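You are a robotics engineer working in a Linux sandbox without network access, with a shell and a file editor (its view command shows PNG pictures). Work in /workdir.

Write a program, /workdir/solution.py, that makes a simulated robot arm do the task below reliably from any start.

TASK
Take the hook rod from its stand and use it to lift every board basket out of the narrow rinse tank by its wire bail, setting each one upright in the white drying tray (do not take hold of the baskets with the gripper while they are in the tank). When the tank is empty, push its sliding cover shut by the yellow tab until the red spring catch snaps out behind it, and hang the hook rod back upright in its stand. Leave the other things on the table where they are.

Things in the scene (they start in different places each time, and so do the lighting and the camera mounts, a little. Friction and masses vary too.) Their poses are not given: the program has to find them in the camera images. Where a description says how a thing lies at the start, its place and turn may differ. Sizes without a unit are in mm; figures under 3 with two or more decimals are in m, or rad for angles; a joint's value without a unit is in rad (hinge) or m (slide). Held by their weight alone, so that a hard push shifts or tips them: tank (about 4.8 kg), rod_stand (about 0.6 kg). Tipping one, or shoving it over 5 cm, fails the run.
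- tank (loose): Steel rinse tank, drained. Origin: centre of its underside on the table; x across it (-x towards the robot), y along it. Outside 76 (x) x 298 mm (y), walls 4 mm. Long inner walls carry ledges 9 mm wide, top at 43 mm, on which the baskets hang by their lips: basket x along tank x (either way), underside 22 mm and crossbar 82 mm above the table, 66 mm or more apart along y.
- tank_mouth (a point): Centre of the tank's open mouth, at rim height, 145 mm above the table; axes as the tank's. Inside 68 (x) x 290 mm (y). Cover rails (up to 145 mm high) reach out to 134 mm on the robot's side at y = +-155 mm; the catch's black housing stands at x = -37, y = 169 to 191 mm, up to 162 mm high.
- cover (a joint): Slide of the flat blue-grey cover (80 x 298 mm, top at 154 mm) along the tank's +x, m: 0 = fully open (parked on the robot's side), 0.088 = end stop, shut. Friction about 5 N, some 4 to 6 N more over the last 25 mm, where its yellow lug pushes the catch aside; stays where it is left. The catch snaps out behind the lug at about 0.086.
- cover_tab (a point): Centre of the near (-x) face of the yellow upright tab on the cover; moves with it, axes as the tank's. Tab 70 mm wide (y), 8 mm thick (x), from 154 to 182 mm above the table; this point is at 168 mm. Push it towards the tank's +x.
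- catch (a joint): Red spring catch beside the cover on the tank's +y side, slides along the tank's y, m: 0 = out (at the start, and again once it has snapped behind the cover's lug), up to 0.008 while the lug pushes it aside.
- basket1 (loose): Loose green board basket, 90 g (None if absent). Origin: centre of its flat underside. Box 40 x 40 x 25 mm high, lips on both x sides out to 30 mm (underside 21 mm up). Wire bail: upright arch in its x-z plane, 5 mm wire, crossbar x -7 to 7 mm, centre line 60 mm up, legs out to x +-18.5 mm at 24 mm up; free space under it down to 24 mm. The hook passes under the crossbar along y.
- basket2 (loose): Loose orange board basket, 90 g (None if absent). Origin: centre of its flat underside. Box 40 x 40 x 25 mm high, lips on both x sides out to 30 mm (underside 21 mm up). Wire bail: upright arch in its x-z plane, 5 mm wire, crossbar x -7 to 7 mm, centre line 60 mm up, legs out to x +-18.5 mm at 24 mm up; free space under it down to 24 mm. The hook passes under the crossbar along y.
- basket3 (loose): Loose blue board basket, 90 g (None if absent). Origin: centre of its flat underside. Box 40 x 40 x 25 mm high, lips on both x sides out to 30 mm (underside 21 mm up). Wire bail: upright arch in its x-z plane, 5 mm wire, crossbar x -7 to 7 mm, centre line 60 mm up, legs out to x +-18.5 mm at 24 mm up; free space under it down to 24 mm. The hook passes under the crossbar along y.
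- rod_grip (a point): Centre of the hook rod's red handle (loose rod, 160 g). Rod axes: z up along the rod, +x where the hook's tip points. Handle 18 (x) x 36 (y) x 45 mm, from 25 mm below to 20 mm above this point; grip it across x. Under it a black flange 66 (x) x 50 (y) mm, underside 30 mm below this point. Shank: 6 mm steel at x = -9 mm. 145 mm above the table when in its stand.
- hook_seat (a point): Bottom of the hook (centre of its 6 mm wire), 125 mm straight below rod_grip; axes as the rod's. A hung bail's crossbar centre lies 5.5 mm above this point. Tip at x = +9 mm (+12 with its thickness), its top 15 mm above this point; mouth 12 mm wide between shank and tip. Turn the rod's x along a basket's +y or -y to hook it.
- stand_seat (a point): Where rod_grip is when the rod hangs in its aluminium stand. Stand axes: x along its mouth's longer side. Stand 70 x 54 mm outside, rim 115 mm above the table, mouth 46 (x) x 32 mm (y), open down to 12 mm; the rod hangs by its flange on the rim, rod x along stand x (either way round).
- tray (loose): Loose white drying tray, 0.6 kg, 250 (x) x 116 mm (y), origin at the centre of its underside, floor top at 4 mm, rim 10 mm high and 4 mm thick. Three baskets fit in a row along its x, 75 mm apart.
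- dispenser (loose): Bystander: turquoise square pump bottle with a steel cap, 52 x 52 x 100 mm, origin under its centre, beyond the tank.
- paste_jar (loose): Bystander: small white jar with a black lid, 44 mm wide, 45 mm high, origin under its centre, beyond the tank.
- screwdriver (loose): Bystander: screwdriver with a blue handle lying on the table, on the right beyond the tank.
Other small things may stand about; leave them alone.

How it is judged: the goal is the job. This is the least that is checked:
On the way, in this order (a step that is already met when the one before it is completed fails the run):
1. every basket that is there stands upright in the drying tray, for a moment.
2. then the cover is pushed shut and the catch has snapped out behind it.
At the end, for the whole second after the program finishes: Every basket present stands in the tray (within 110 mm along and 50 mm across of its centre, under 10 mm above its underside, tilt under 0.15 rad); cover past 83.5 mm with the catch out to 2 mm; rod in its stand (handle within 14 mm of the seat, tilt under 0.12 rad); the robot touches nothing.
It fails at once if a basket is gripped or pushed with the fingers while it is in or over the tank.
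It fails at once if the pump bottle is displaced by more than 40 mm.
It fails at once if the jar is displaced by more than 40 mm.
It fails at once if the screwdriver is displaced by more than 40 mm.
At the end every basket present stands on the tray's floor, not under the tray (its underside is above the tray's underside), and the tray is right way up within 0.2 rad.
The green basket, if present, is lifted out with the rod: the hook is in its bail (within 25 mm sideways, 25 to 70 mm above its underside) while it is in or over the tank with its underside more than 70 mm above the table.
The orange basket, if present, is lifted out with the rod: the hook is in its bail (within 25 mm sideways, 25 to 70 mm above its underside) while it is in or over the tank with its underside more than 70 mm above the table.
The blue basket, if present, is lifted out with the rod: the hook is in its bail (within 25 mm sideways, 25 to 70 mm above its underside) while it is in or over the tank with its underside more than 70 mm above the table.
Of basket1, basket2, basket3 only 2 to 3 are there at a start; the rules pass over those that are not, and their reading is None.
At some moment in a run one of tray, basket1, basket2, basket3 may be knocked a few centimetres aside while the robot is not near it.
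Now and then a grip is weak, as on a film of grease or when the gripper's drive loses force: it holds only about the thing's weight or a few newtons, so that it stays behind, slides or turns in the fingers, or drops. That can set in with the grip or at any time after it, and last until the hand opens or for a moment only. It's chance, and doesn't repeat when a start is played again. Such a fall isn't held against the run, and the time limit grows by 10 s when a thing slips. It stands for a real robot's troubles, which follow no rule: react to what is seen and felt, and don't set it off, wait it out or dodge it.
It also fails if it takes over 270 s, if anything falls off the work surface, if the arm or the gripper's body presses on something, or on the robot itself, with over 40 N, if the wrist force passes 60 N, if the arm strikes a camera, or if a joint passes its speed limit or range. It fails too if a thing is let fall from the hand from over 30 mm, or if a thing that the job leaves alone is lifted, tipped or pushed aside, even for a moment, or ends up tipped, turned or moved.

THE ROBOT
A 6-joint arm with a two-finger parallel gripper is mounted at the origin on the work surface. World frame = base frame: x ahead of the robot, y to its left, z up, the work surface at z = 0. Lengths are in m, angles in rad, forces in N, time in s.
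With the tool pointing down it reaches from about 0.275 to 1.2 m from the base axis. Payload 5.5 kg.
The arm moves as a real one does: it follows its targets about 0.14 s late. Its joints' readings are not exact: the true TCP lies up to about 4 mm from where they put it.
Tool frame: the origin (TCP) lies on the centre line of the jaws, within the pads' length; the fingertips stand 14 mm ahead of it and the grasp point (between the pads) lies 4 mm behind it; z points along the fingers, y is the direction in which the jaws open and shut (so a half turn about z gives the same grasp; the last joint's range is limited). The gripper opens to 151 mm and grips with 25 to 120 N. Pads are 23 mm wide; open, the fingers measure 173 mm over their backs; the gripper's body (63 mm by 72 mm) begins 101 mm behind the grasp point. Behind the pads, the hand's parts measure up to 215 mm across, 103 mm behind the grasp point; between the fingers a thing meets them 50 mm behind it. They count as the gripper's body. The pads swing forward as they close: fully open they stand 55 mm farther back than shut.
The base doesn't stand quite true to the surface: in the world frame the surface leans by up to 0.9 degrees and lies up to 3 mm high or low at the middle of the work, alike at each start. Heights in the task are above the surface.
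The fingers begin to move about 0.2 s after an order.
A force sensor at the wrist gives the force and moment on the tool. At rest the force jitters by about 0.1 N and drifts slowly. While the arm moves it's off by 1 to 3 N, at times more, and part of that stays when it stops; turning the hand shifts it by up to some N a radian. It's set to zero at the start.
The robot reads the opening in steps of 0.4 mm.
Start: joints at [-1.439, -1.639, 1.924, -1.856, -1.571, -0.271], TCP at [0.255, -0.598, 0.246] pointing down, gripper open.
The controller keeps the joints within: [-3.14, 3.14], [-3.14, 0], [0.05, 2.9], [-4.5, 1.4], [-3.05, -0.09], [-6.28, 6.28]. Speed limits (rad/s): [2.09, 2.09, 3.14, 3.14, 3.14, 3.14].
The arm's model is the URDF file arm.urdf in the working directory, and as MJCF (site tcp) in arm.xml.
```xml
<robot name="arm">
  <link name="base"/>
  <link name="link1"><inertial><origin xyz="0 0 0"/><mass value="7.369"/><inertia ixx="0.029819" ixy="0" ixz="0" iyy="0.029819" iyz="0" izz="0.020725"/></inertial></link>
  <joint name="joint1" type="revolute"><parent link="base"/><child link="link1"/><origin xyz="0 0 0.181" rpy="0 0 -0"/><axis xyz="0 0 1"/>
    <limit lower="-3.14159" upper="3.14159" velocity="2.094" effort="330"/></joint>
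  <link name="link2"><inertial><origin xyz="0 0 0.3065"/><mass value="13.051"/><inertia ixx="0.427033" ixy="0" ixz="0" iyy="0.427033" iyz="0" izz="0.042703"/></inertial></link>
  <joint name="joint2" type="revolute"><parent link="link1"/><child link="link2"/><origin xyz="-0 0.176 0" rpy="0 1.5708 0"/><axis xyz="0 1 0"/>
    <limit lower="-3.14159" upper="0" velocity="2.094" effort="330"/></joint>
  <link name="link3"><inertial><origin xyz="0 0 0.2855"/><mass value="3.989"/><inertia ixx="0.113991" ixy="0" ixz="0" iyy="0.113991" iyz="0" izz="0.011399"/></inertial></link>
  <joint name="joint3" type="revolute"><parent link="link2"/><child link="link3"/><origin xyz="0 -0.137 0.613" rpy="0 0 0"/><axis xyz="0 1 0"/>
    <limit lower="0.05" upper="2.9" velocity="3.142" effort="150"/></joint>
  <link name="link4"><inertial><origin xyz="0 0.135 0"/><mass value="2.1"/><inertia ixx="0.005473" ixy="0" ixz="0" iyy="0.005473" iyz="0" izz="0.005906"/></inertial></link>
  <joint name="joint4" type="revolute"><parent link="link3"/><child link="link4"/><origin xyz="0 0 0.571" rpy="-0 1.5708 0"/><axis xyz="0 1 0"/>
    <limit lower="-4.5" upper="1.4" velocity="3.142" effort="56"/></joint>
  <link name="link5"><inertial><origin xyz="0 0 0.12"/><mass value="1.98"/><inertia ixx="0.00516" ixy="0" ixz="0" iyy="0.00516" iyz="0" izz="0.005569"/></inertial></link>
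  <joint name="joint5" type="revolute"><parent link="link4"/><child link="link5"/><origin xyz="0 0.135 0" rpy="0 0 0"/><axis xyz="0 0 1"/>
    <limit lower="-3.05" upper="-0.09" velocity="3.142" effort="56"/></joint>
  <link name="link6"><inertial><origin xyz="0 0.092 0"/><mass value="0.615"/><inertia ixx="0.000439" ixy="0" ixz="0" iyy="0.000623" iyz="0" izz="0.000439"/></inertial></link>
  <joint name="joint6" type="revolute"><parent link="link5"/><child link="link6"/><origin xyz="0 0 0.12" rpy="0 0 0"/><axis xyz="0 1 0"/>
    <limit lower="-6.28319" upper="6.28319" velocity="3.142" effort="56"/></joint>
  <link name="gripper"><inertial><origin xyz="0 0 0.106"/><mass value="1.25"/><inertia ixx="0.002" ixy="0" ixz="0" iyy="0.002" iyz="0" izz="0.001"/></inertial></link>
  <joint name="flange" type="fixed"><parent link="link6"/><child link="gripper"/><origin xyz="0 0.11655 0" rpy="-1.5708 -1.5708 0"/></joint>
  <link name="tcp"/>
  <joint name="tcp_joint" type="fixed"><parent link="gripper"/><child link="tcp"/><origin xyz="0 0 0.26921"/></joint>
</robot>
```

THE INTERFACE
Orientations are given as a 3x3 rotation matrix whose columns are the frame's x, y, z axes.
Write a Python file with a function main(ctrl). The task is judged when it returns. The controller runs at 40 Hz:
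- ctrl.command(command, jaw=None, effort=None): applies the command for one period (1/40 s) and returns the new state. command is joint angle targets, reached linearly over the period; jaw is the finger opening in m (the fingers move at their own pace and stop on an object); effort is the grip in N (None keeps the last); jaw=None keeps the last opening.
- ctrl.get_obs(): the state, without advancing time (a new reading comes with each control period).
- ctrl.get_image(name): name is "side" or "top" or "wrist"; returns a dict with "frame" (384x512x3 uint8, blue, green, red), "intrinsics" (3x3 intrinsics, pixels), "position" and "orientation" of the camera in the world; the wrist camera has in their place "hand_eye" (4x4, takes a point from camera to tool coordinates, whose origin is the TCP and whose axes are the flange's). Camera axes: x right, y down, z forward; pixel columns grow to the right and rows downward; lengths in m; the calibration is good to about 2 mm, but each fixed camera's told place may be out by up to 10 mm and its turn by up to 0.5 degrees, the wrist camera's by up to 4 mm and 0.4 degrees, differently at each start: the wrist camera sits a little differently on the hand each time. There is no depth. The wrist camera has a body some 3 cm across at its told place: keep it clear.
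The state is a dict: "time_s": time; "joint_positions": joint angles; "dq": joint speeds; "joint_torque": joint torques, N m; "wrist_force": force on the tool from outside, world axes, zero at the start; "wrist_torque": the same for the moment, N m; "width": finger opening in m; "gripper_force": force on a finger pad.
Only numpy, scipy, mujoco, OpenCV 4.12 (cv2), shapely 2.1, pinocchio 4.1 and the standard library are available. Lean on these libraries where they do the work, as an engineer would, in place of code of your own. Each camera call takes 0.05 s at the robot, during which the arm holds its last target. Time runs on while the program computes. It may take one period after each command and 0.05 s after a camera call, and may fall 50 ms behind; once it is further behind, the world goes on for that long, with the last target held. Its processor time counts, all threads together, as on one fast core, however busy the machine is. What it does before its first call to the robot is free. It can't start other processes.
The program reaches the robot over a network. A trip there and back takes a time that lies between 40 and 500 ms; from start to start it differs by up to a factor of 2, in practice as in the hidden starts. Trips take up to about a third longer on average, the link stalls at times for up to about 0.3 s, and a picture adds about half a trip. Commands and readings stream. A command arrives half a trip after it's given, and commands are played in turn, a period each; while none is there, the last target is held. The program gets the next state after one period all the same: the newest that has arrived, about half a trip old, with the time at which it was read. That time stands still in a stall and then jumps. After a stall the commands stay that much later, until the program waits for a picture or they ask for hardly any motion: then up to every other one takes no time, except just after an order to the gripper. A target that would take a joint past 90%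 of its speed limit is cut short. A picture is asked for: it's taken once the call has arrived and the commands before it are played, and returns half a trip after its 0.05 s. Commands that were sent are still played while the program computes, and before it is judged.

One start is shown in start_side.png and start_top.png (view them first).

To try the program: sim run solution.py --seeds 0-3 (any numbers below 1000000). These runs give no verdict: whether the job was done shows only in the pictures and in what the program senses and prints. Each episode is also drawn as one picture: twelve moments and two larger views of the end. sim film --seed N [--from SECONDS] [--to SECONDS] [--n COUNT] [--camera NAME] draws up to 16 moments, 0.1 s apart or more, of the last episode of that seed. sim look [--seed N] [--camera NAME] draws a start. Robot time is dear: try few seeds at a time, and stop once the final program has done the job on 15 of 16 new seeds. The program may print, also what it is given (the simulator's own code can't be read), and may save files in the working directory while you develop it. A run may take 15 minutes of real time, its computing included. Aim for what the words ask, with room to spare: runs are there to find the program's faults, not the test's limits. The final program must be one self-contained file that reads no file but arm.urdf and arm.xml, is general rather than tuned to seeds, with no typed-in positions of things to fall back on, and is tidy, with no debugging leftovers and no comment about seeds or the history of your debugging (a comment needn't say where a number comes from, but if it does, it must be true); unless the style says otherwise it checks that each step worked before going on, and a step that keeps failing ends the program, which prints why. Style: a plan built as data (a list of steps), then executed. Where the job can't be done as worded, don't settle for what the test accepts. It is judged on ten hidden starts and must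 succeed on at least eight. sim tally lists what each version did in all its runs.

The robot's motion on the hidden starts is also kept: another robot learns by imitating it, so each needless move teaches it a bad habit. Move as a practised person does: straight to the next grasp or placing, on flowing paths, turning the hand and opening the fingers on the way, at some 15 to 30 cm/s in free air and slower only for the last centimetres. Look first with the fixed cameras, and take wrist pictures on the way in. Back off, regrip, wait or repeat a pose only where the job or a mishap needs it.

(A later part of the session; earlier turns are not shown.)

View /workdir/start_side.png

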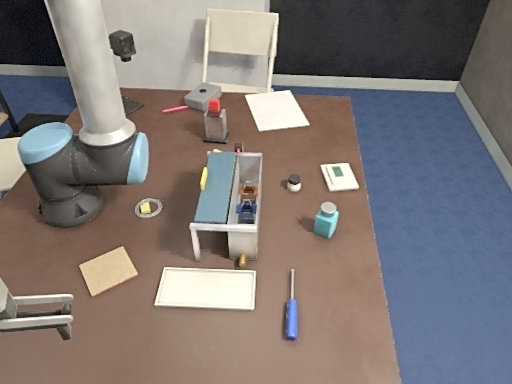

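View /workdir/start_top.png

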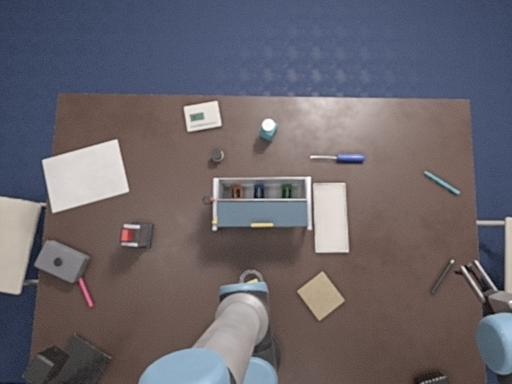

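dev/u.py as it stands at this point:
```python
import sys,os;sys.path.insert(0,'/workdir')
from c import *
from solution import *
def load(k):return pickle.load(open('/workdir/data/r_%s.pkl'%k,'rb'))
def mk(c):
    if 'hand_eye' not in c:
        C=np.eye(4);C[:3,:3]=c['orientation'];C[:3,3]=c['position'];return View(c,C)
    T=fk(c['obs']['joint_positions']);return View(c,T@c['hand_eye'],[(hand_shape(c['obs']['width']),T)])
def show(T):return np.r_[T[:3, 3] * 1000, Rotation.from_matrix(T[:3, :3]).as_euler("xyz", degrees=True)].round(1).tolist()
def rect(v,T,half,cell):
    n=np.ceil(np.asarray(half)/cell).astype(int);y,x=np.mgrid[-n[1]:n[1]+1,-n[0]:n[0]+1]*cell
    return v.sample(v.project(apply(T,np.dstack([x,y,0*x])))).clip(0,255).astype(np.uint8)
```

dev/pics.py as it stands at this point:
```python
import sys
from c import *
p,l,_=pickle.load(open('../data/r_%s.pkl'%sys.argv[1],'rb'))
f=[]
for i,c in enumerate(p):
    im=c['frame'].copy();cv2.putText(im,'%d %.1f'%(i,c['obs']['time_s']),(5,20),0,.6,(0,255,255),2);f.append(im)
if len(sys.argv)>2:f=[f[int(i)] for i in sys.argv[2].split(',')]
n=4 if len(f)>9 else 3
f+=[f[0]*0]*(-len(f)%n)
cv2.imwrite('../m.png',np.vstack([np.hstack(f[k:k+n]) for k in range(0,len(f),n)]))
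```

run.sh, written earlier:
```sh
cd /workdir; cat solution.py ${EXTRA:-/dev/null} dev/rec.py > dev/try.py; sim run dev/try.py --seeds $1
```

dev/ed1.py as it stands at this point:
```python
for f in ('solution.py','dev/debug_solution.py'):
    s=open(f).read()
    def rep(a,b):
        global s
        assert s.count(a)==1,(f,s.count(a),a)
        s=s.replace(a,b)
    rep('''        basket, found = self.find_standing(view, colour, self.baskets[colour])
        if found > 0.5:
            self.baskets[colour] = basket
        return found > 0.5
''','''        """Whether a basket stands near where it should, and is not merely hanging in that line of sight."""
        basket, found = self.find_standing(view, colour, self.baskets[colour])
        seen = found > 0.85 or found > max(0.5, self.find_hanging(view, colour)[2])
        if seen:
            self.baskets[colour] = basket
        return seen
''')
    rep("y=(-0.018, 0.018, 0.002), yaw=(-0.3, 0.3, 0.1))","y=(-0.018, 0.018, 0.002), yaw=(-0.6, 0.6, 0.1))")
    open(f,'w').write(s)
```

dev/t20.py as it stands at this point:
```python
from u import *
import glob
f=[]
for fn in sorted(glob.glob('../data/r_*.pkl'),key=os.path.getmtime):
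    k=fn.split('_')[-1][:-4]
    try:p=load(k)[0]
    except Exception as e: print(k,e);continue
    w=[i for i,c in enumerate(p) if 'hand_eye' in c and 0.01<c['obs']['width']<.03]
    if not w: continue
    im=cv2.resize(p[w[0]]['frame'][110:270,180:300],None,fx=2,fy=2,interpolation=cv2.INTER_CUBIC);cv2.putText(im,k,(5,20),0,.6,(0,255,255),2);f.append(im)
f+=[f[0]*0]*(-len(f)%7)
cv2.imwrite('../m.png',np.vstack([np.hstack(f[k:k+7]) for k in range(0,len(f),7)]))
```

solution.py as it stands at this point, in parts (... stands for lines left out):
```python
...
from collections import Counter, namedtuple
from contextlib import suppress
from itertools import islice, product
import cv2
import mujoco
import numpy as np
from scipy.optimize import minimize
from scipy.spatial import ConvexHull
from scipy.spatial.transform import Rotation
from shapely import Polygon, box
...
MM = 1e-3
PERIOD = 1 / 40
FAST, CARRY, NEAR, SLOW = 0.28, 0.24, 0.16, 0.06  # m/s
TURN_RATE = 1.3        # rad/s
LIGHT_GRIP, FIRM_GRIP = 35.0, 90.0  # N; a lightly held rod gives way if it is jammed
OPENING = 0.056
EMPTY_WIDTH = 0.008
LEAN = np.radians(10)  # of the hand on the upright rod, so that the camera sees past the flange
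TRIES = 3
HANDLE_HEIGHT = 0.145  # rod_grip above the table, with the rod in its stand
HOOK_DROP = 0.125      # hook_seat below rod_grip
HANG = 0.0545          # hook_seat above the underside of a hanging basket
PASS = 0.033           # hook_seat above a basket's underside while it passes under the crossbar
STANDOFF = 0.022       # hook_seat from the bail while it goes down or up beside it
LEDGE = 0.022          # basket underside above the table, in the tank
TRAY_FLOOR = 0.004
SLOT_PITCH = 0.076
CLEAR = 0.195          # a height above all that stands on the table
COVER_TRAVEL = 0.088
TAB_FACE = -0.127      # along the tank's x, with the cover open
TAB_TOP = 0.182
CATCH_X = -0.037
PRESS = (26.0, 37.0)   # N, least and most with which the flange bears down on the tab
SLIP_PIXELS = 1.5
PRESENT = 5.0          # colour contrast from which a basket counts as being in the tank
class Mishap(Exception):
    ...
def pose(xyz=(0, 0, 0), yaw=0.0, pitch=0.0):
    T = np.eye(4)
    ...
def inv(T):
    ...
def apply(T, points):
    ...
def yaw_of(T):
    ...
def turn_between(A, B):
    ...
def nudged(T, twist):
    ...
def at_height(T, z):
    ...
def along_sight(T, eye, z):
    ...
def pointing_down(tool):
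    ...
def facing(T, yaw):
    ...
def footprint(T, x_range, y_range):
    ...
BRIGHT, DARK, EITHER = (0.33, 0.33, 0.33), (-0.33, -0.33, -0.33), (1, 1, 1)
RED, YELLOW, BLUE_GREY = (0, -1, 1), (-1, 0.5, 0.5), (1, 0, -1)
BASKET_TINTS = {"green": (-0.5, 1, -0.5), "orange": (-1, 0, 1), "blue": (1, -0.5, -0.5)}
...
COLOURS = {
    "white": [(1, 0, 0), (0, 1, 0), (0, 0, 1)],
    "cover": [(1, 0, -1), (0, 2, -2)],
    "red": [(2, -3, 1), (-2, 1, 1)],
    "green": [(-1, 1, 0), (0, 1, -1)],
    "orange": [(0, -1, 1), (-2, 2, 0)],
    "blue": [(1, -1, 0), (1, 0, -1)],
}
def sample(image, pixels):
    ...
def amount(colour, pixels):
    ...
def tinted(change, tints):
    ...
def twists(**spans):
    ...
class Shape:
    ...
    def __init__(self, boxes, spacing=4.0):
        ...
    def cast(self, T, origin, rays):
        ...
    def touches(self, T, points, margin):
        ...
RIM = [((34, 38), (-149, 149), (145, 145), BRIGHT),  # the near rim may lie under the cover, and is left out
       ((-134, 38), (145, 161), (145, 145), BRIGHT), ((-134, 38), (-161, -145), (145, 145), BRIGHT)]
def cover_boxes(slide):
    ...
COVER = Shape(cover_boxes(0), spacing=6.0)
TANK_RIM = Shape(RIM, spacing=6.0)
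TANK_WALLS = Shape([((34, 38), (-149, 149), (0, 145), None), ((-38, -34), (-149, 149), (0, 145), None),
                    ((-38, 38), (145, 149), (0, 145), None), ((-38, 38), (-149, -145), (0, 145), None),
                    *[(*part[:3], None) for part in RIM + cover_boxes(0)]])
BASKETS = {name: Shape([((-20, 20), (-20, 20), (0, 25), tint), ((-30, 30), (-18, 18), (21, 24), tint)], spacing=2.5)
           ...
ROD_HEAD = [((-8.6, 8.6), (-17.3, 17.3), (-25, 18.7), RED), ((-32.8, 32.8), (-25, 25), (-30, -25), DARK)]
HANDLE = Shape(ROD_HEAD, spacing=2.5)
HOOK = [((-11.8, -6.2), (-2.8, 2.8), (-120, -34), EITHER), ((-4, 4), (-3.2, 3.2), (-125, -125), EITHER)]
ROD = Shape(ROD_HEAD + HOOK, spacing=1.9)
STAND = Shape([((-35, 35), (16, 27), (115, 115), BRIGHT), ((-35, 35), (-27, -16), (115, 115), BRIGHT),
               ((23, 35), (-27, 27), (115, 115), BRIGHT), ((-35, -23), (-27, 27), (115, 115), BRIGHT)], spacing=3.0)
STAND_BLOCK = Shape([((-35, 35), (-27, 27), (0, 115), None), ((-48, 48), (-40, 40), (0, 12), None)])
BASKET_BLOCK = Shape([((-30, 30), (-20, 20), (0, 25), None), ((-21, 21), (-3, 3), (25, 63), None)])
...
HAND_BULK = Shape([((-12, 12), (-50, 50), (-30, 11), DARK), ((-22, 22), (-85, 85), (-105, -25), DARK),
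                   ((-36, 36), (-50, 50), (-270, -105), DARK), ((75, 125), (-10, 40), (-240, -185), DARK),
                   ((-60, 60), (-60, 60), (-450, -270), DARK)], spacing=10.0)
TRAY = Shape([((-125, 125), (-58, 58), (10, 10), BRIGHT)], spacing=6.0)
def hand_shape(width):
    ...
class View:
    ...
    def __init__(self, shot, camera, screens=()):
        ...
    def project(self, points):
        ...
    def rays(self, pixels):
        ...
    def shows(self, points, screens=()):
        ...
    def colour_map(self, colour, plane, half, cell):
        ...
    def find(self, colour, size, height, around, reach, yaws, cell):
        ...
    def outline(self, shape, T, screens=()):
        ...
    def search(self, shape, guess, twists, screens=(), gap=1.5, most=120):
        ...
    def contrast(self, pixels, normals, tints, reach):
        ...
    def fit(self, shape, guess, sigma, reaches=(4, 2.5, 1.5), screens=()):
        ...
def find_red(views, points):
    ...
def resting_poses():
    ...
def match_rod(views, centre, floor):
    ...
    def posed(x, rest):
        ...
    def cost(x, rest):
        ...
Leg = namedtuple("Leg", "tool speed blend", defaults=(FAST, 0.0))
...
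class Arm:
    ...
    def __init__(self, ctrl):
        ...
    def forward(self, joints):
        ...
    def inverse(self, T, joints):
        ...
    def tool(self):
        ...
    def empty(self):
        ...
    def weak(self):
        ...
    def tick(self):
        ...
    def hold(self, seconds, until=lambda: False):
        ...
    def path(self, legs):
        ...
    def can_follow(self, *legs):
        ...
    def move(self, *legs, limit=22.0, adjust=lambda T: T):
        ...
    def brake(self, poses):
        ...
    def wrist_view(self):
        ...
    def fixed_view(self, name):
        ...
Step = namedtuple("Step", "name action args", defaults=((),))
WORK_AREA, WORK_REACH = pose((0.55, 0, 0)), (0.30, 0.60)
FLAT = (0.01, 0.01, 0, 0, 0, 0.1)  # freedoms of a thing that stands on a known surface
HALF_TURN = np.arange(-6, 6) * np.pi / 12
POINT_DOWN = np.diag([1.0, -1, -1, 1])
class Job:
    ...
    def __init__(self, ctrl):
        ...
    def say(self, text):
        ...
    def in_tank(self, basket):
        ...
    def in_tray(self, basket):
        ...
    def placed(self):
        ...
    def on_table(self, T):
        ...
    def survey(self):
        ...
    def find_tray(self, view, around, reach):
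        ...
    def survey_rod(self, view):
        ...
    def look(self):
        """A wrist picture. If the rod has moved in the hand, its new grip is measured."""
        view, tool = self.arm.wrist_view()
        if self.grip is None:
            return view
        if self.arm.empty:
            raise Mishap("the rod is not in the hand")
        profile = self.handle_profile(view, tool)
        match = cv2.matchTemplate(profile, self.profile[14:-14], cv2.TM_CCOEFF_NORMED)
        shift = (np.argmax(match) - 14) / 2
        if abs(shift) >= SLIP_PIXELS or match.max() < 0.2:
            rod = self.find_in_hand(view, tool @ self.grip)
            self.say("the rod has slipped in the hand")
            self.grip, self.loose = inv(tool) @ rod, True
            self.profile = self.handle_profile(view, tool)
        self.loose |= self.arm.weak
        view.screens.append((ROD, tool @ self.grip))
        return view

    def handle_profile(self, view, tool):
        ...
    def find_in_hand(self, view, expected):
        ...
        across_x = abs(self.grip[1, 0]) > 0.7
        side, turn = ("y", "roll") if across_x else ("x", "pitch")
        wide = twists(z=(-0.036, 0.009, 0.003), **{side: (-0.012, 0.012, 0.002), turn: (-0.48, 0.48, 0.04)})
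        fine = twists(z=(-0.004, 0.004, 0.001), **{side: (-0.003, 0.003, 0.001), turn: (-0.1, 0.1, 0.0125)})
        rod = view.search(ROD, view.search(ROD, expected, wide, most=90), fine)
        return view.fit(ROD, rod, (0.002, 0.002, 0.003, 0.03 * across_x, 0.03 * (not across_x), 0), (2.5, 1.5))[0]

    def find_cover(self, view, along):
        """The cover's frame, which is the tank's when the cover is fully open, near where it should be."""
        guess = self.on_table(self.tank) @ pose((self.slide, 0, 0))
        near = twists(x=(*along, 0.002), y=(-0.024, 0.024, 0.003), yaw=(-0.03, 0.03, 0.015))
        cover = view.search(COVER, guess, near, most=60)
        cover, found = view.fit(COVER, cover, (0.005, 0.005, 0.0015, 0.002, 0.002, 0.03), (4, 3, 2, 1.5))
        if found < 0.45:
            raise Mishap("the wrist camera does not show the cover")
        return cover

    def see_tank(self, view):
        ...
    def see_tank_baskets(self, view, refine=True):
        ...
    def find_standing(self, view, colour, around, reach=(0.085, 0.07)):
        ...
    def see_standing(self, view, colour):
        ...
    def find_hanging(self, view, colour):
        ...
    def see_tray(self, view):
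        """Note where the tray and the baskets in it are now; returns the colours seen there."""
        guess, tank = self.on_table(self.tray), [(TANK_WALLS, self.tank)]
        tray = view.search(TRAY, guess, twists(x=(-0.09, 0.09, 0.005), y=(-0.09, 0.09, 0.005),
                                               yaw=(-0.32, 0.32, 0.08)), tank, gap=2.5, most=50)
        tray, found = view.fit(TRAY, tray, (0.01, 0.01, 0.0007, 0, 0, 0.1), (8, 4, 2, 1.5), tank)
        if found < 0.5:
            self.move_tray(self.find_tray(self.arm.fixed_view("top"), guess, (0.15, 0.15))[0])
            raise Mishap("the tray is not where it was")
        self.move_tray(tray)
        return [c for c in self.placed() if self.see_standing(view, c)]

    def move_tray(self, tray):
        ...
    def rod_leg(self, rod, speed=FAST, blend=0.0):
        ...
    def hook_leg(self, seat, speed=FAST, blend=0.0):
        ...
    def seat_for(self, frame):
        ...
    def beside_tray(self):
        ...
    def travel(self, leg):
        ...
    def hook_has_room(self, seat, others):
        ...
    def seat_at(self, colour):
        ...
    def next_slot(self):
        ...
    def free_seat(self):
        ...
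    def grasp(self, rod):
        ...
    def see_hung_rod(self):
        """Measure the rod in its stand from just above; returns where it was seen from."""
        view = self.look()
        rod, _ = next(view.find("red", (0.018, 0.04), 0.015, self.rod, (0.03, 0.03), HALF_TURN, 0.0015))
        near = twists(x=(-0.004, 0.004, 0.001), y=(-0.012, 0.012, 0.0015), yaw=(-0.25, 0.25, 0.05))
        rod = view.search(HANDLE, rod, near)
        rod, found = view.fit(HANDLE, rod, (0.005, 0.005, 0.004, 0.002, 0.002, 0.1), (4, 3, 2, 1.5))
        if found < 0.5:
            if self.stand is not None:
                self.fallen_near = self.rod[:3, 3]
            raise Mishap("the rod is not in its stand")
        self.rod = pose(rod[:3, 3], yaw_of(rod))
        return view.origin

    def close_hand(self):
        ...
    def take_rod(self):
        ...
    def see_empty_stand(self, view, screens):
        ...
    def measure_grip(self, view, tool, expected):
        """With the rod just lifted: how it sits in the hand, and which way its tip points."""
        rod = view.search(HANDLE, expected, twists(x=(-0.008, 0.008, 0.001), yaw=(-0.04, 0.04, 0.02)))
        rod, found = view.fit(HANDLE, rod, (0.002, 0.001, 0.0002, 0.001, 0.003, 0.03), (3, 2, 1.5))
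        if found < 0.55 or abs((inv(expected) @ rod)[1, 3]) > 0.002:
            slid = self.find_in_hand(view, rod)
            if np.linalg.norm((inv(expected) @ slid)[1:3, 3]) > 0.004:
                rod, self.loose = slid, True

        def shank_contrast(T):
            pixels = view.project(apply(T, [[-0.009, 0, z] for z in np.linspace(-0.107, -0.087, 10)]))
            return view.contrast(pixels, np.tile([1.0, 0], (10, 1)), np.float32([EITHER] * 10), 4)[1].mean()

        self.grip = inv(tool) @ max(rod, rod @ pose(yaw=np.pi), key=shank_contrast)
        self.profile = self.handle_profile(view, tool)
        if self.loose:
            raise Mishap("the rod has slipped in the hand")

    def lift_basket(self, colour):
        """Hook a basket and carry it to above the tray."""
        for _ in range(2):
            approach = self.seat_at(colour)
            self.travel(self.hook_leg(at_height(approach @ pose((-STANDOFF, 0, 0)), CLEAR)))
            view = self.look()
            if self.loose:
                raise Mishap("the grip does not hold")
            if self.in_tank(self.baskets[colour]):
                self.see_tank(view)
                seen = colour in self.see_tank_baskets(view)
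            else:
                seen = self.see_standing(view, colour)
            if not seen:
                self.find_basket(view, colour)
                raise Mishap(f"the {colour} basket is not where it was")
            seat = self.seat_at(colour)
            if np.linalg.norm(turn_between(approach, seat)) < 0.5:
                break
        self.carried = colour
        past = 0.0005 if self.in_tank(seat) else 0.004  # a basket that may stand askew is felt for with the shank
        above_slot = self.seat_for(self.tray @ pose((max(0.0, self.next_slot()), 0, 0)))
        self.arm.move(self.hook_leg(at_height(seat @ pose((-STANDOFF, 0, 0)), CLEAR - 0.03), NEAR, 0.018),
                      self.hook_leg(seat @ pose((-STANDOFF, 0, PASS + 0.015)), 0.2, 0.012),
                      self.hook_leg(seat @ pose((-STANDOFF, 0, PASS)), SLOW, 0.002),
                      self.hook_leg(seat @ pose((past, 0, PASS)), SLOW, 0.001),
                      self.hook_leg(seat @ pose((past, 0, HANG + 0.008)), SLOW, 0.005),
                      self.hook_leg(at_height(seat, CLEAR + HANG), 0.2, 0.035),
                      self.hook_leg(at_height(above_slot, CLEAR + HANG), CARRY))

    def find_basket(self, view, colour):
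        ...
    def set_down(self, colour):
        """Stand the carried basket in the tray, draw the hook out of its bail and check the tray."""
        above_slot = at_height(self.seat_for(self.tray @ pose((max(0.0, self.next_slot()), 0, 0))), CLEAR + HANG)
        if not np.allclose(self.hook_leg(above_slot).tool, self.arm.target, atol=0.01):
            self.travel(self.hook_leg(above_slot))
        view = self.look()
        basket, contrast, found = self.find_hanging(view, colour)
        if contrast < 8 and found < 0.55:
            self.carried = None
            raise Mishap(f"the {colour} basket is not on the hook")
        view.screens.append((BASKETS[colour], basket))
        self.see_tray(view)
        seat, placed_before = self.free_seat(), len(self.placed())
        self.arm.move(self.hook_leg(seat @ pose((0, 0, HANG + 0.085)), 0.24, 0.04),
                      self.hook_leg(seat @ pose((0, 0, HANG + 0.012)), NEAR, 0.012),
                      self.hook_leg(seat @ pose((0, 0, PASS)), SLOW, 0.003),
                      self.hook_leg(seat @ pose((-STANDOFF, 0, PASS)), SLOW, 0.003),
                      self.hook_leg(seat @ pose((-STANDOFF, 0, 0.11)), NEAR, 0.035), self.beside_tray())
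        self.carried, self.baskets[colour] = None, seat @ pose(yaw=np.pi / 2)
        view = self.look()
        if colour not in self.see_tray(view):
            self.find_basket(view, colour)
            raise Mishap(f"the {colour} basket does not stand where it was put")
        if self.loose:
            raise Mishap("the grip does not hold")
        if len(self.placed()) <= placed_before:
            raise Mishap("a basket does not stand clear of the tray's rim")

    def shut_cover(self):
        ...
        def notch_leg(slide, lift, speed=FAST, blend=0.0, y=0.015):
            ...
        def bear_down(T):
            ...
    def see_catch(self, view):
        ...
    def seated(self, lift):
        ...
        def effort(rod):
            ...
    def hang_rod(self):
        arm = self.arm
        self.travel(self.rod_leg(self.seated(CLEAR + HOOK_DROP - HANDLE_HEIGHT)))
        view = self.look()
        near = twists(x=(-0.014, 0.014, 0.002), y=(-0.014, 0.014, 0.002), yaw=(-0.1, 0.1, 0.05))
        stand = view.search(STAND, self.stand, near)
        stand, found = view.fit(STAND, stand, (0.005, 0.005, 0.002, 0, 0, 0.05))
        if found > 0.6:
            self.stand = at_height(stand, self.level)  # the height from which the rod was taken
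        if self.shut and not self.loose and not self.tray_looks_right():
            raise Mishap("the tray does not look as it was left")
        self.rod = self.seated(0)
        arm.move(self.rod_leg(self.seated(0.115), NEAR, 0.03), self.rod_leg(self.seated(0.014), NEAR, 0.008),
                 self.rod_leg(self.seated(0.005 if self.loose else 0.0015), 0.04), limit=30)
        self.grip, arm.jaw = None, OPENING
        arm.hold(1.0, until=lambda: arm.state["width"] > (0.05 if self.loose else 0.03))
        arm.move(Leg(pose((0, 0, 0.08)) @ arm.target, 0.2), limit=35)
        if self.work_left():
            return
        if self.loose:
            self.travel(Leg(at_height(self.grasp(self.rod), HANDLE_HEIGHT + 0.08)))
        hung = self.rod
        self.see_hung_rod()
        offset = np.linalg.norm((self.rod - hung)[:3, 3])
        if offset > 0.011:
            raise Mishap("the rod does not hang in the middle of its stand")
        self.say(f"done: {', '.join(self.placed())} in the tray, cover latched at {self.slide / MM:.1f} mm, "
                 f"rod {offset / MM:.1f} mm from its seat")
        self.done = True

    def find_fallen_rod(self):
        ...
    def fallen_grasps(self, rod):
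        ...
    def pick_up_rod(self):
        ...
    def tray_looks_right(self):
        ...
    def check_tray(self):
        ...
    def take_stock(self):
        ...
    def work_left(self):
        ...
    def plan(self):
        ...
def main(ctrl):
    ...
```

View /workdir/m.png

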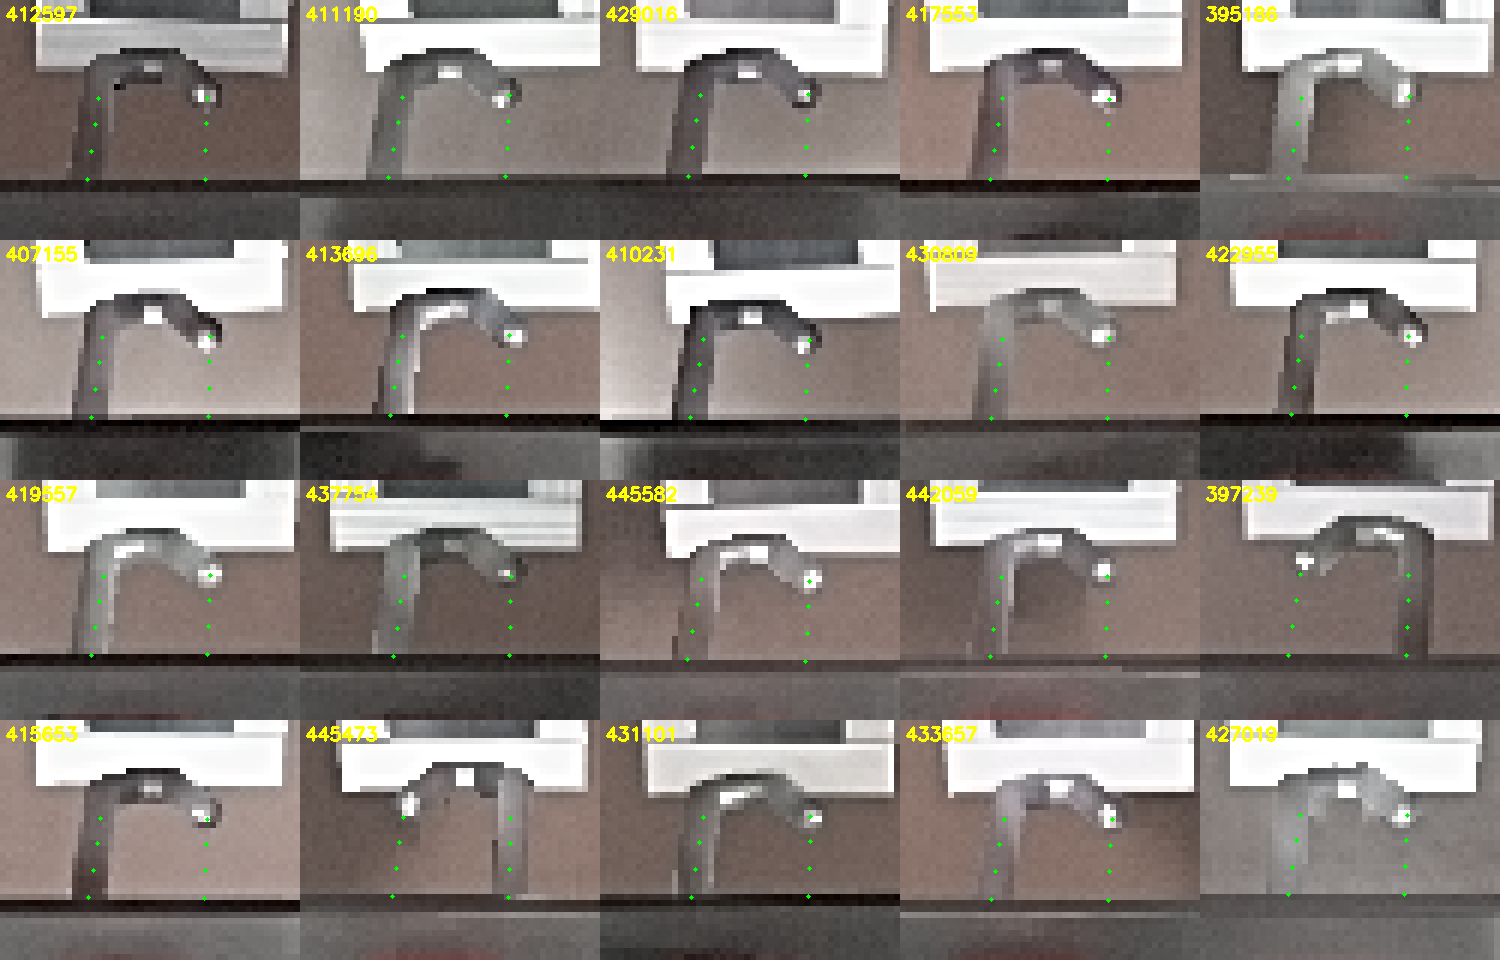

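```bash
cd /workdir/dev && cat > t23.py <<'E'
from u import *
D=pickle.load(open('../data/shank.pkl','rb'))
def st(view,T):
    pixels = view.project(apply(T, [[-0.009, 0, z] for z in np.linspace(-0.101, -0.087, 8)]))
    across = sample(view.image, pixels[:, None] + np.outer(np.arange(-6, 7), (1, 0))).mean(axis=0)
    return np.linalg.norm(across[4:]-2*across[2:-2]+across[:-4],axis=1).mean()
for k,L in D: print(k,' '.join('%3.0f/%-3.0f'%(st(v,T),st(v,T@pose(yaw=np.pi))) for v,T in L))
E
python t23.py
```

```text
412597  32/2    69/4   152/7   125/2    56/4    60/20  125/1    32/4  
411190  44/5    29/4    92/4   166/1    65/5    59/11  140/1    48/3  
429016  58/4    26/6   130/5    58/147  12/4    74/7    65/119  14/6  
417553  56/2    30/2    96/7   200/26   29/2    83/6   201/27   53/3  
395186  56/3    41/3    38/3    22/3    32/2   144/12   28/174  35/5  
407155  71/3    73/3    16/1    42/2    78/2    80/18  178/69   80/3  
413696  77/3    28/2    69/7    87/4    53/4    71/4    29/70 
410231 114/2    32/4    59/53   50/221  22/4    56/10   40/221  31/2  
430809  31/4    43/2   188/3   172/20   39/4    81/12  181/48   32/3  
422955  76/4    58/4    71/10  154/51   34/3    48/9   150/21   44/2  
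419557  50/2    45/5   125/7    90/189  23/3    54/5    83/187  26/3  
437754  25/3    62/3   107/15   50/183  45/2    54/6    40/188  53/5  
445582  30/5  
442059  44/7  
397239  29/2    48/2   109/33   52/3    44/3   149/2   136/2   140/1  
415653  77/2  
445473  42/5    30/5   142/36   45/7    45/9   191/13  135/24   38/13 
431101  44/2    51/3   103/7    47/139  54/4   104/5    59/9    64/11 
433657  11/2   108/2    44/9   180/76   48/5    56/5   175/81   25/2  
427019  19/5    24/3   110/14   91/138  47/7   103/11   98/119  58/4
```

```bash
cd /workdir && cat > dev/ed4.py <<'E'
import re
for f in ('solution.py','dev/debug_solution.py'):
    s=open(f).read()
    def rep(a,b):
        global s
        assert s.count(a)==1,(f,s.count(a),a)
        s=s.replace(a,b)
    a=s.index("\n        def shank_contrast(T):");b=s.index("        self.profile = self.handle_profile(view, tool)\n        if self.loose:")
    s=s[:a]+'''        self.grip, self.tip_lead = inv(tool) @ rod, 0.0
        self.see_tip(view, rod)
'''+s[b:]
    dbg='        self.say("  tip", ridges)\n' if 'debug' in f else ''
    rep('''    def find_cover(self, view, along):''','''    def see_tip(self, view, rod):
        """Weigh up on which side of the rod's axis the shank shows; the tip points to the other."""
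        ridges = []
        for x in (-0.009, 0.009):
            pixels = view.project(apply(rod, [[x, 0, z] for z in np.linspace(-0.101, -0.087, 8)]))
            across = sample(view.image, pixels[:, None] + np.outer(np.arange(-6, 7), (1, 0))).mean(axis=0)
            ridges.append(np.linalg.norm(across[4:] - 2 * across[2:-2] + across[:-4], axis=1).mean())
'''+dbg+'''        self.tip_lead += (ridges[0] - ridges[1]) / (sum(ridges) + 10)
        if self.tip_lead < 0:
            self.grip, self.tip_lead = self.grip @ pose(yaw=np.pi), -self.tip_lead

    def find_cover(self, view, along):''')
    rep('''                raise Mishap("the grip does not hold")
            if self.in_tank(self.baskets[colour]):
''','''                raise Mishap("the grip does not hold")
            if self.tip_lead < 0.35:
                self.see_tip(view, self.arm.tool @ self.grip)
            if self.in_tank(self.baskets[colour]):
''')
    rep("        if abs(shift) >= SLIP_PIXELS or match","        allowed = SLIP_PIXELS + (self.arm.effort == FIRM_GRIP)  # gripping harder shifts the pads a little\n        if abs(shift) >= allowed or match")
    rep("if self.shut and not self.loose and not self.tray_looks_right():","if self.shut and not self.tray_looks_right() and not self.loose:")
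    s,n=re.subn(r"(        self.loose = False +# the grip has)",r"        self.tip_lead = 0.0      # how clearly the pictures show which way the hook's tip points\n\1",s);assert n==1
    open(f,'w').write(s)
E
python dev/ed4.py; sed -n '/def measure_grip/,/def lift_basket/p' solution.py; cd dev; python pics.py 427019 0,1,2,18,19,20 2>/dev/null || python pics.py 427019 0,1,2,-3,-2,-1
```

View /workdir/m.png

```text
    def measure_grip(self, view, tool, expected):
        """With the rod just lifted: how it sits in the hand, and which way its tip points."""
        rod = view.search(HANDLE, expected, twists(x=(-0.008, 0.008, 0.001), yaw=(-0.04, 0.04, 0.02)))
        rod, found = view.fit(HANDLE, rod, (0.002, 0.001, 0.0002, 0.001, 0.003, 0.03), (3, 2, 1.5))
        if found < 0.55 or abs((inv(expected) @ rod)[1, 3]) > 0.002:
            slid = self.find_in_hand(view, rod)
            if np.linalg.norm((inv(expected) @ slid)[1:3, 3]) > 0.004:
                rod, self.loose = slid, True
        self.grip, self.tip_lead = inv(tool) @ rod, 0.0
        self.see_tip(view, rod)
        self.profile = self.handle_profile(view, tool)
        if self.loose:
            raise Mishap("the rod has slipped in the hand")

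    def lift_basket(self, colour):
```

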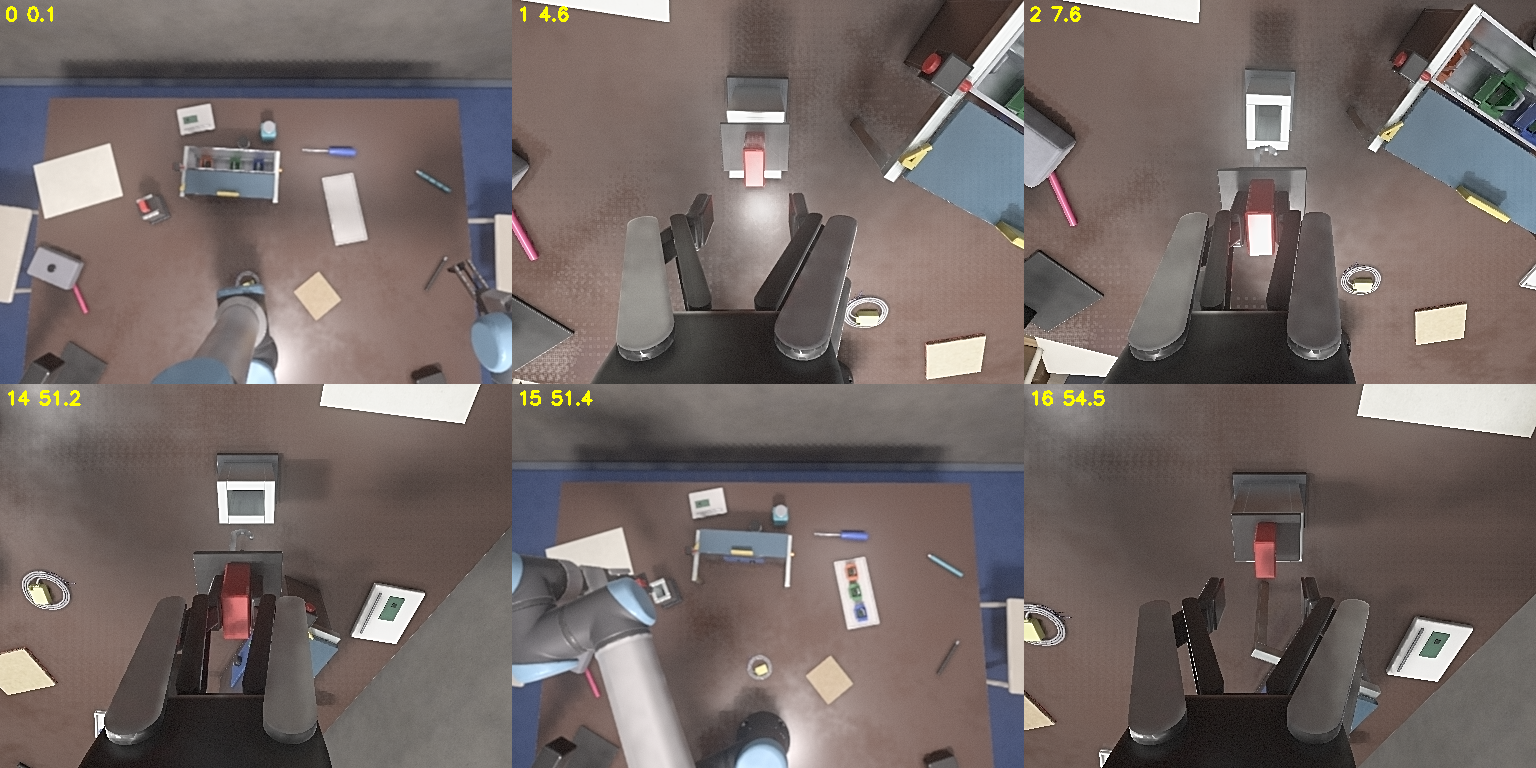

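```bash
cd /workdir/dev && cat > t24.py <<'E'
from u import *
import glob
class J(Job):
    def __init__(s):s.stand=None
def old(view,prior):
    rod, c = next(view.find("red", (0.018, 0.04), 0.015, prior, (0.03, 0.03), HALF_TURN, 0.0015))
    near = twists(x=(-0.004, 0.004, 0.001), y=(-0.012, 0.012, 0.0015), yaw=(-0.25, 0.25, 0.05))
    return (*view.fit(HANDLE, view.search(HANDLE, rod, near), (0.005, 0.005, 0.004, 0.002, 0.002, 0.1), (4, 3, 2, 1.5)),c)
def new(view,prior):
    patch, c = next(view.find("red", (0.018, 0.04), 0.015, prior, (0.03, 0.03), HALF_TURN, 0.0015))
    near = twists(x=(-0.006, 0.006, 0.001), y=(-0.021, 0.021, 0.0015), yaw=(-0.25, 0.25, 0.05))
    return (*max((view.fit(HANDLE, view.search(HANDLE, g, near,most=70), (0.005, 0.005, 0.004, 0.002, 0.002, 0.1), (4, 3, 2, 1.5)) for g in (patch,pose(patch[:3,3],yaw_of(prior)))),key=lambda f:f[1]),c)
for fn in sorted(glob.glob('../data/r_*.pkl'),key=os.path.getmtime)[2:]:
    k=fn.split('_')[-1][:-4]
    p=load(k)[0];j=J();j.survey_rod(mk(p[0]))
    w=[i for i,c in enumerate(p) if 'hand_eye' in c]
    v=mk(p[w[0]]);r,f,c=old(v,j.rod);out=[k,round(f,2),round(c)]
    r2,f2,_=new(v,j.rod);d=lambda a:np.array(show(inv(r)@facing(a,yaw_of(r))))[[0,1,2,5]].tolist();out+=[round(f2,2),d(r2)]
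    for box_,val,a in (([(-33,-25,-25),(33,-25,-25),(33,25,-25),(-33,25,-25)],125,.8),([(-8,-17,19),(8,-17,19),(8,17,19),(-8,17,19)],255,1)):
        m=np.zeros(v.image.shape[:2],np.uint8);cv2.fillPoly(m,[v.project(apply(r,np.array(box_)*MM)).round().astype(np.int32)],1)
        if val<200:m[amount('red',v.image)>30]=0
        v.image[m>0]=(1-a)*v.image[m>0]+a*val
    for fn_ in(old,new):
        r2,f2,c=fn_(v,j.rod);out+=['|',round(f2,2),round(c),d(r2)]
    print(*out)
E
python t24.py
```

```text
412597 0.95 58 0.95 [0.0, 0.0, 0.0, -0.0] | 0.39 21 [-1.0, 0.5, -2.0, -3.4] | 0.48 21 [0.7, 0.3, 0.3, 1.3]
411190 0.97 69 0.96 [0.0, -0.1, -0.4, -0.1] | 0.25 8 [-2.2, 12.4, -3.6, 14.1] | 0.39 8 [0.7, 2.2, 4.7, 0.6]
429016 0.99 59 0.99 [-0.0, 0.0, 0.1, 0.0] | 0.63 16 [0.5, 0.3, 1.3, -0.1] | 0.63 16 [0.5, 0.3, 1.3, -0.1]
417553 0.94 88 0.94 [0.0, 0.0, 0.0, 0.0] | 0.18 13 [8.2, -4.9, -0.4, -30.6] | 0.61 13 [-0.2, -1.7, 3.8, 0.6]
395186 0.84 80 0.84 [-0.0, -0.1, -0.1, 0.0] | 0.49 42 [0.2, 0.5, 2.1, 1.3] | 0.47 42 [0.1, 0.2, 1.5, 1.4]
407155 0.97 61 0.97 [0.0, -0.0, -0.0, 0.0] | 0.68 9 [-0.2, -1.0, 2.3, 0.3] | 0.68 9 [-0.2, -1.0, 2.3, 0.3]
413696 0.92 83 0.92 [0.0, 0.0, 0.0, 0.0] | 0.48 14 [-0.5, -12.1, -1.2, 2.3] | 0.58 14 [-0.6, -0.1, 0.0, 0.2]
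410231 0.88 49 0.88 [0.0, 0.0, 0.0, -0.0] | 0.55 14 [0.0, -0.9, 2.7, 0.2] | 0.56 14 [0.4, -0.1, 0.8, 1.1]
430809 0.94 71 0.94 [0.0, -0.0, -0.0, 0.0] | 0.27 10 [-3.8, -2.4, -2.4, 9.3] | 0.51 10 [-1.4, -0.0, -0.4, 0.1]
422955 0.95 67 0.95 [0.0, 0.0, -0.0, -0.0] | 0.22 9 [-7.2, -5.5, -4.1, 16.2] | 0.56 9 [-0.7, -0.4, 0.9, -0.3]
419557 0.85 81 0.85 [0.0, 0.0, 0.0, -0.0] | 0.61 21 [0.7, 0.4, 1.3, 0.8] | 0.62 21 [0.7, 0.5, 1.8, 0.8]
437754 0.92 67 0.91 [-0.0, 0.0, 0.0, 0.0] | 0.2 12 [10.9, 12.4, -4.2, 52.0] | 0.43 12 [1.3, 0.3, 0.6, 0.8]
445582 0.85 80 0.85 [-0.0, -0.0, 0.0, -0.0] | 0.38 37 [-0.8, -6.5, -4.0, 0.0] | 0.45 37 [-0.1, -0.6, 1.7, 1.2]
442059 0.88 72 0.88 [0.0, 0.0, 0.0, 0.0] | 0.42 43 [-0.7, 1.3, 1.6, -2.9] | 0.44 43 [0.2, 0.8, 1.8, 1.2]
397239 0.86 73 0.86 [0.0, -0.0, 0.0, -0.0] | 0.24 37 [-1.0, -33.0, -2.4, -1.8] | 0.58 37 [-0.8, -0.8, 1.7, 0.9]
415653 0.98 70 0.98 [-0.0, -0.0, -0.1, 0.0] | 0.21 20 [7.3, 3.5, -2.5, 41.9] | 0.63 20 [0.2, 0.9, 2.5, 1.2]
445473 0.76 75 0.76 [0.0, 0.1, -0.1, 0.0] | 0.2 41 [-2.3, -30.0, -8.8, -11.5] | 0.64 41 [-0.3, -0.9, 3.6, 1.4]
431101 0.95 76 0.95 [0.0, 0.0, 0.0, 0.0] | 0.46 21 [-0.8, -0.1, 0.1, -0.0] | 0.45 21 [-0.7, -0.1, -0.0, -0.1]
433657 0.89 71 0.91 [-0.0, 0.0, -0.0, -0.1] | 0.31 34 [-7.8, 0.2, -0.4, 0.1] | 0.68 34 [1.9, 1.0, -2.5, -0.9]
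427019 0.63 29 0.63 [-0.0, 0.0, 0.0, 0.0] | 0.15 9 [1.3, 23.1, 2.9, -28.2] | 0.34 9 [0.6, 0.7, 2.6, -0.4]
```

```bash
cd /workdir && cat > dev/ed5.py <<'E'
import re
for f in ('solution.py','dev/debug_solution.py'):
    s=open(f).read()
    def rep(a,b):
        global s
        assert s.count(a)==1,(f,s.count(a),a)
        s=s.replace(a,b)
    a=s.index('''        rod, _ = next(view.find("red", (0.018, 0.04)''');b=s.index("0.002, 0.002, 0.1), (4, 3, 2, 1.5))\n",a)+len("0.002, 0.002, 0.1), (4, 3, 2, 1.5))\n")
    s=s[:a]+'''        patch, contrast = next(view.find("red", (0.018, 0.04), 0.015, self.rod, (0.03, 0.03), HALF_TURN, 0.0015))
        guesses = (patch, pose(patch[:3, 3], yaw_of(self.rod)))  # glare can spoil the red patch's heading
        near = twists(x=(-0.006, 0.006, 0.001), y=(-0.021, 0.021, 0.0015), yaw=(-0.25, 0.25, 0.05))
        rod, found = max((view.fit(HANDLE, view.search(HANDLE, guess, near, most=70),
                                   (0.005, 0.005, 0.004, 0.002, 0.002, 0.1), (4, 3, 2, 1.5)) for guess in guesses),
                         key=lambda fit: fit[1])
'''+s[b:]
    rep('''        if found < 0.5:
            self.fallen_near = None if''' if 'debug' in f else '''        if found < 0.5:
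            if self.stand is not None''','''        if contrast < 5 or found < 0.33:
            self.fallen_near = None if''' if 'debug' in f else '''        if contrast < 5 or found < 0.33:
            if self.stand is not None''')
    open(f,'w').write(s)
E
python dev/ed5.py; cd dev; cat > t25.py <<'E'
from u import *
D=pickle.load(open('../data/shank.pkl','rb'))
class J(Job):
    def __init__(s):pass
for k,L in D:
    v,r=L[0];j=J();j.grip=inv(pose((0,0,.001))@pose(pitch=LEAN)@POINT_DOWN)@pose(yaw=-np.pi/2);out=[k]
    for glare in(0,1):
      if glare:
       for box_,val,a in (([(-33,-25,-25),(33,-25,-25),(33,25,-25),(-33,25,-25)],125,.8),([(-8,-17,19),(8,-17,19),(8,17,19),(-8,17,19)],255,1)):
        m=np.zeros(v.image.shape[:2],np.uint8);cv2.fillPoly(m,[v.project(apply(r,np.array(box_)*MM)).round().astype(np.int32)],1)
        if val<200:m[amount('red',v.image)>30]=0
        v.image[m>0]=(1-a)*v.image[m>0]+a*val
      for dz in (0,.008):
        e=r@pose((0.002,0,dz))
        rod = v.search(HANDLE, e, twists(x=(-0.008, 0.008, 0.001), yaw=(-0.04, 0.04, 0.02)))
        rod, f = v.fit(HANDLE, rod, (0.002, 0.001, 0.0002, 0.001, 0.003, 0.03), (3, 2, 1.5))
        sl=j.find_in_hand(v,rod);f2=v.fit(HANDLE,sl,np.zeros(6),(1.5,))[1]
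        out+=['| %.2f %.2f'%(f,f2),'%4.1f'%(np.linalg.norm((inv(e)@sl)[1:3,3])*1000),'%4.1f'%((inv(e)@rod)[1,3]*1000)]
    print(*out)
E
python t25.py
```

```text
412597 | 0.97 0.95  2.7 -0.1 | 0.51 0.84  8.3 -0.0 | 0.72 0.72  5.0 -0.0 | 0.34 0.50  5.7  1.9
411190 | 1.00 0.97  0.8 -0.0 | 0.46 0.82 14.6 -0.7 | 0.43 0.37 14.2  0.0 | 0.18 0.45  3.6 -0.1
429016 | 1.00 1.00  1.0 -0.0 | 0.41 0.92  8.5  0.6 | 0.60 0.66  6.6 -0.1 | 0.44 0.65  3.6 -0.3
417553 | 1.00 0.95  1.9 -0.1 | 0.72 0.92  6.8  0.3 | 0.87 0.87  5.2 -0.1 | 0.85 0.88  3.9  3.7
395186 | 0.86 0.86  0.6  0.0 | 0.56 0.81  7.8  1.1 | 0.53 0.61  4.5  0.0 | 0.65 0.52  3.5  3.3
407155 | 0.86 0.90  1.9 -0.0 | 0.42 0.81  9.8 -0.3 | 0.59 0.60  1.8 -0.1 | 0.24 0.64  5.7  0.0
413696 | 0.95 0.96  1.6  0.1 | 0.43 0.95  6.3  1.0 | 0.80 0.74  7.1 -0.0 | 0.74 0.66  4.3  3.8
410231 | 0.98 0.99  0.5 -0.1 | 0.58 0.96  8.9 -0.4 | 0.60 0.59  2.2 -0.2 | 0.50 0.49  3.2  3.2
430809 | 0.98 0.98  1.2 -0.0 | 0.50 0.79 10.0 -0.3 | 0.75 0.75  2.4 -0.1 | 0.29 0.71  4.1  0.7
422955 | 0.96 0.96  0.3  0.1 | 0.63 0.93  8.7 -0.1 | 0.75 0.70  4.2 -0.1 | 0.49 0.68  4.6 -0.1
419557 | 0.99 0.98  1.2  0.2 | 0.51 0.98  8.2  0.2 | 0.74 0.80  5.1  0.1 | 0.80 0.78  4.4  3.9
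437754 | 0.97 0.98  1.1  0.2 | 0.60 0.92  8.7  0.3 | 0.60 0.65  5.7  0.0 | 0.34 0.58  3.8  1.0
445582 | 0.81 0.88  2.5 -0.1 | 0.47 0.79  9.9  0.0 | 0.64 0.61  5.5  0.0 | 0.67 0.66 12.0  3.7
442059 | 1.00 1.00  0.4  0.0 | 0.61 1.00  7.9  0.5 | 0.68 0.72  6.3 -0.0 | 0.66 0.68  3.7  3.8
397239 | 0.99 1.00  0.5 -0.0 | 0.42 0.95  8.0  0.3 | 0.62 0.65  4.0 -0.0 | 0.66 0.58  6.0 -3.8
415653 | 0.97 0.97  0.1 -0.0 | 0.62 0.98  8.1 -0.4 | 0.80 0.88  5.8  0.0 | 0.74 0.85  3.8  3.8
445473 | 0.94 0.95  2.4  0.1 | 0.57 0.87  9.8 -0.1 | 0.75 0.74  4.2  0.1 | 0.62 0.66  6.7 -3.6
431101 | 0.99 0.99  0.2 -0.0 | 0.55 0.88  8.9 -0.3 | 0.60 0.50 12.2  0.0 | 0.72 0.71  4.1  3.8
433657 | 0.87 0.92  1.6 -0.1 | 0.62 0.88  9.9  0.8 | 0.62 0.60 28.0 -0.1 | 0.64 0.50 18.7  3.6
427019 | 0.56 0.75  9.3  0.0 | 0.83 0.78  3.3  3.5 | 0.47 0.41 26.7 -0.2 | 0.39 0.53  2.4  0.2
```

```bash
cd /workdir && cat > dev/ed6.py <<'E'
for f in ('solution.py','dev/debug_solution.py'):
    s=open(f).read()
    def rep(a,b):
        global s
        assert s.count(a)==1,(f,s.count(a),a)
        s=s.replace(a,b)
    rep('''        if found < 0.55 or abs((inv(expected) @ rod)[1, 3]) > 0.002:
''','''        askew = abs((inv(expected) @ rod)[1, 3]) > 0.002
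        if askew or found < 0.78:
''')
    rep('''            if np.linalg.norm((inv(expected) @ slid)[1:3, 3]) > 0.004:
''','''            fits_better = view.fit(HANDLE, slid, np.zeros(6), (1.5,))[1] > found + 0.17
            if (askew or fits_better) and np.linalg.norm((inv(expected) @ slid)[1:3, 3]) > 0.004:
''')
    open(f,'w').write(s)
E
python dev/ed6.py; bash dev/run.sh 206 2>&1 | grep -E "seed|peaks|rod|grip|tip|SLIP|fail|catch|hung|stand \[|done|rror"
```

```text
seed 206: ran (56.14 s, 1.06 s of it while the program computed)
  peaks (forces smoothed over 0.04 s; joint_speed as a share of its limit): {'wrist_N': 35.41, 'joint_speed': 0.34}
       0.0 s  tank [663.0, 70.4, -0.0, -0.0, -0.0, -3.0] 0.94 0.006000000000000005 tray [514.4, -337.9, 0.0, -0.0, -0.0, 10.7] 1.0 rod [507.2, 353.8, 145.0, 0.0, -0.0, -64.6] 0.8763440860215054
       0.0 s  take the rod
       4.6 s    rod [515.3, 354.5, 143.2, 0.0, -0.0, -63.8] 0.66
       7.6 s    stand [515.4, 356.1, 1.3, 0.0, 0.0, 24.0] 0.98
       7.6 s    grip [1.3, 0.1, 0.0, 0.0, -0.0, -0.4] 0.72
       7.6 s    SLIP? [1.4, 1.9, 5.1, 2.5, -0.0, -0.4]
       7.6 s    tip [np.float32(23.570135), np.float32(6.442228)]
      49.9 s    catch [673.0, 73.7, 0.4, -0.0, -0.0, -2.8] 0.087 0.155 57.125
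      49.9 s  hang up the rod
      51.5 s    stand [513.1, 359.4, 0.9, 0.0, 0.0, 24.1] 1.0
      54.7 s    rod [512.8, 359.9, 147.1, 0.0, -0.0, 24.9] 0.92
      54.7 s    hung [-0.1, 0.5, 0.8, -0.0, -0.0, 0.7]
      54.7 s  done
seed 206 drawn, picture: /workdir/pics/film_41_206.png
```

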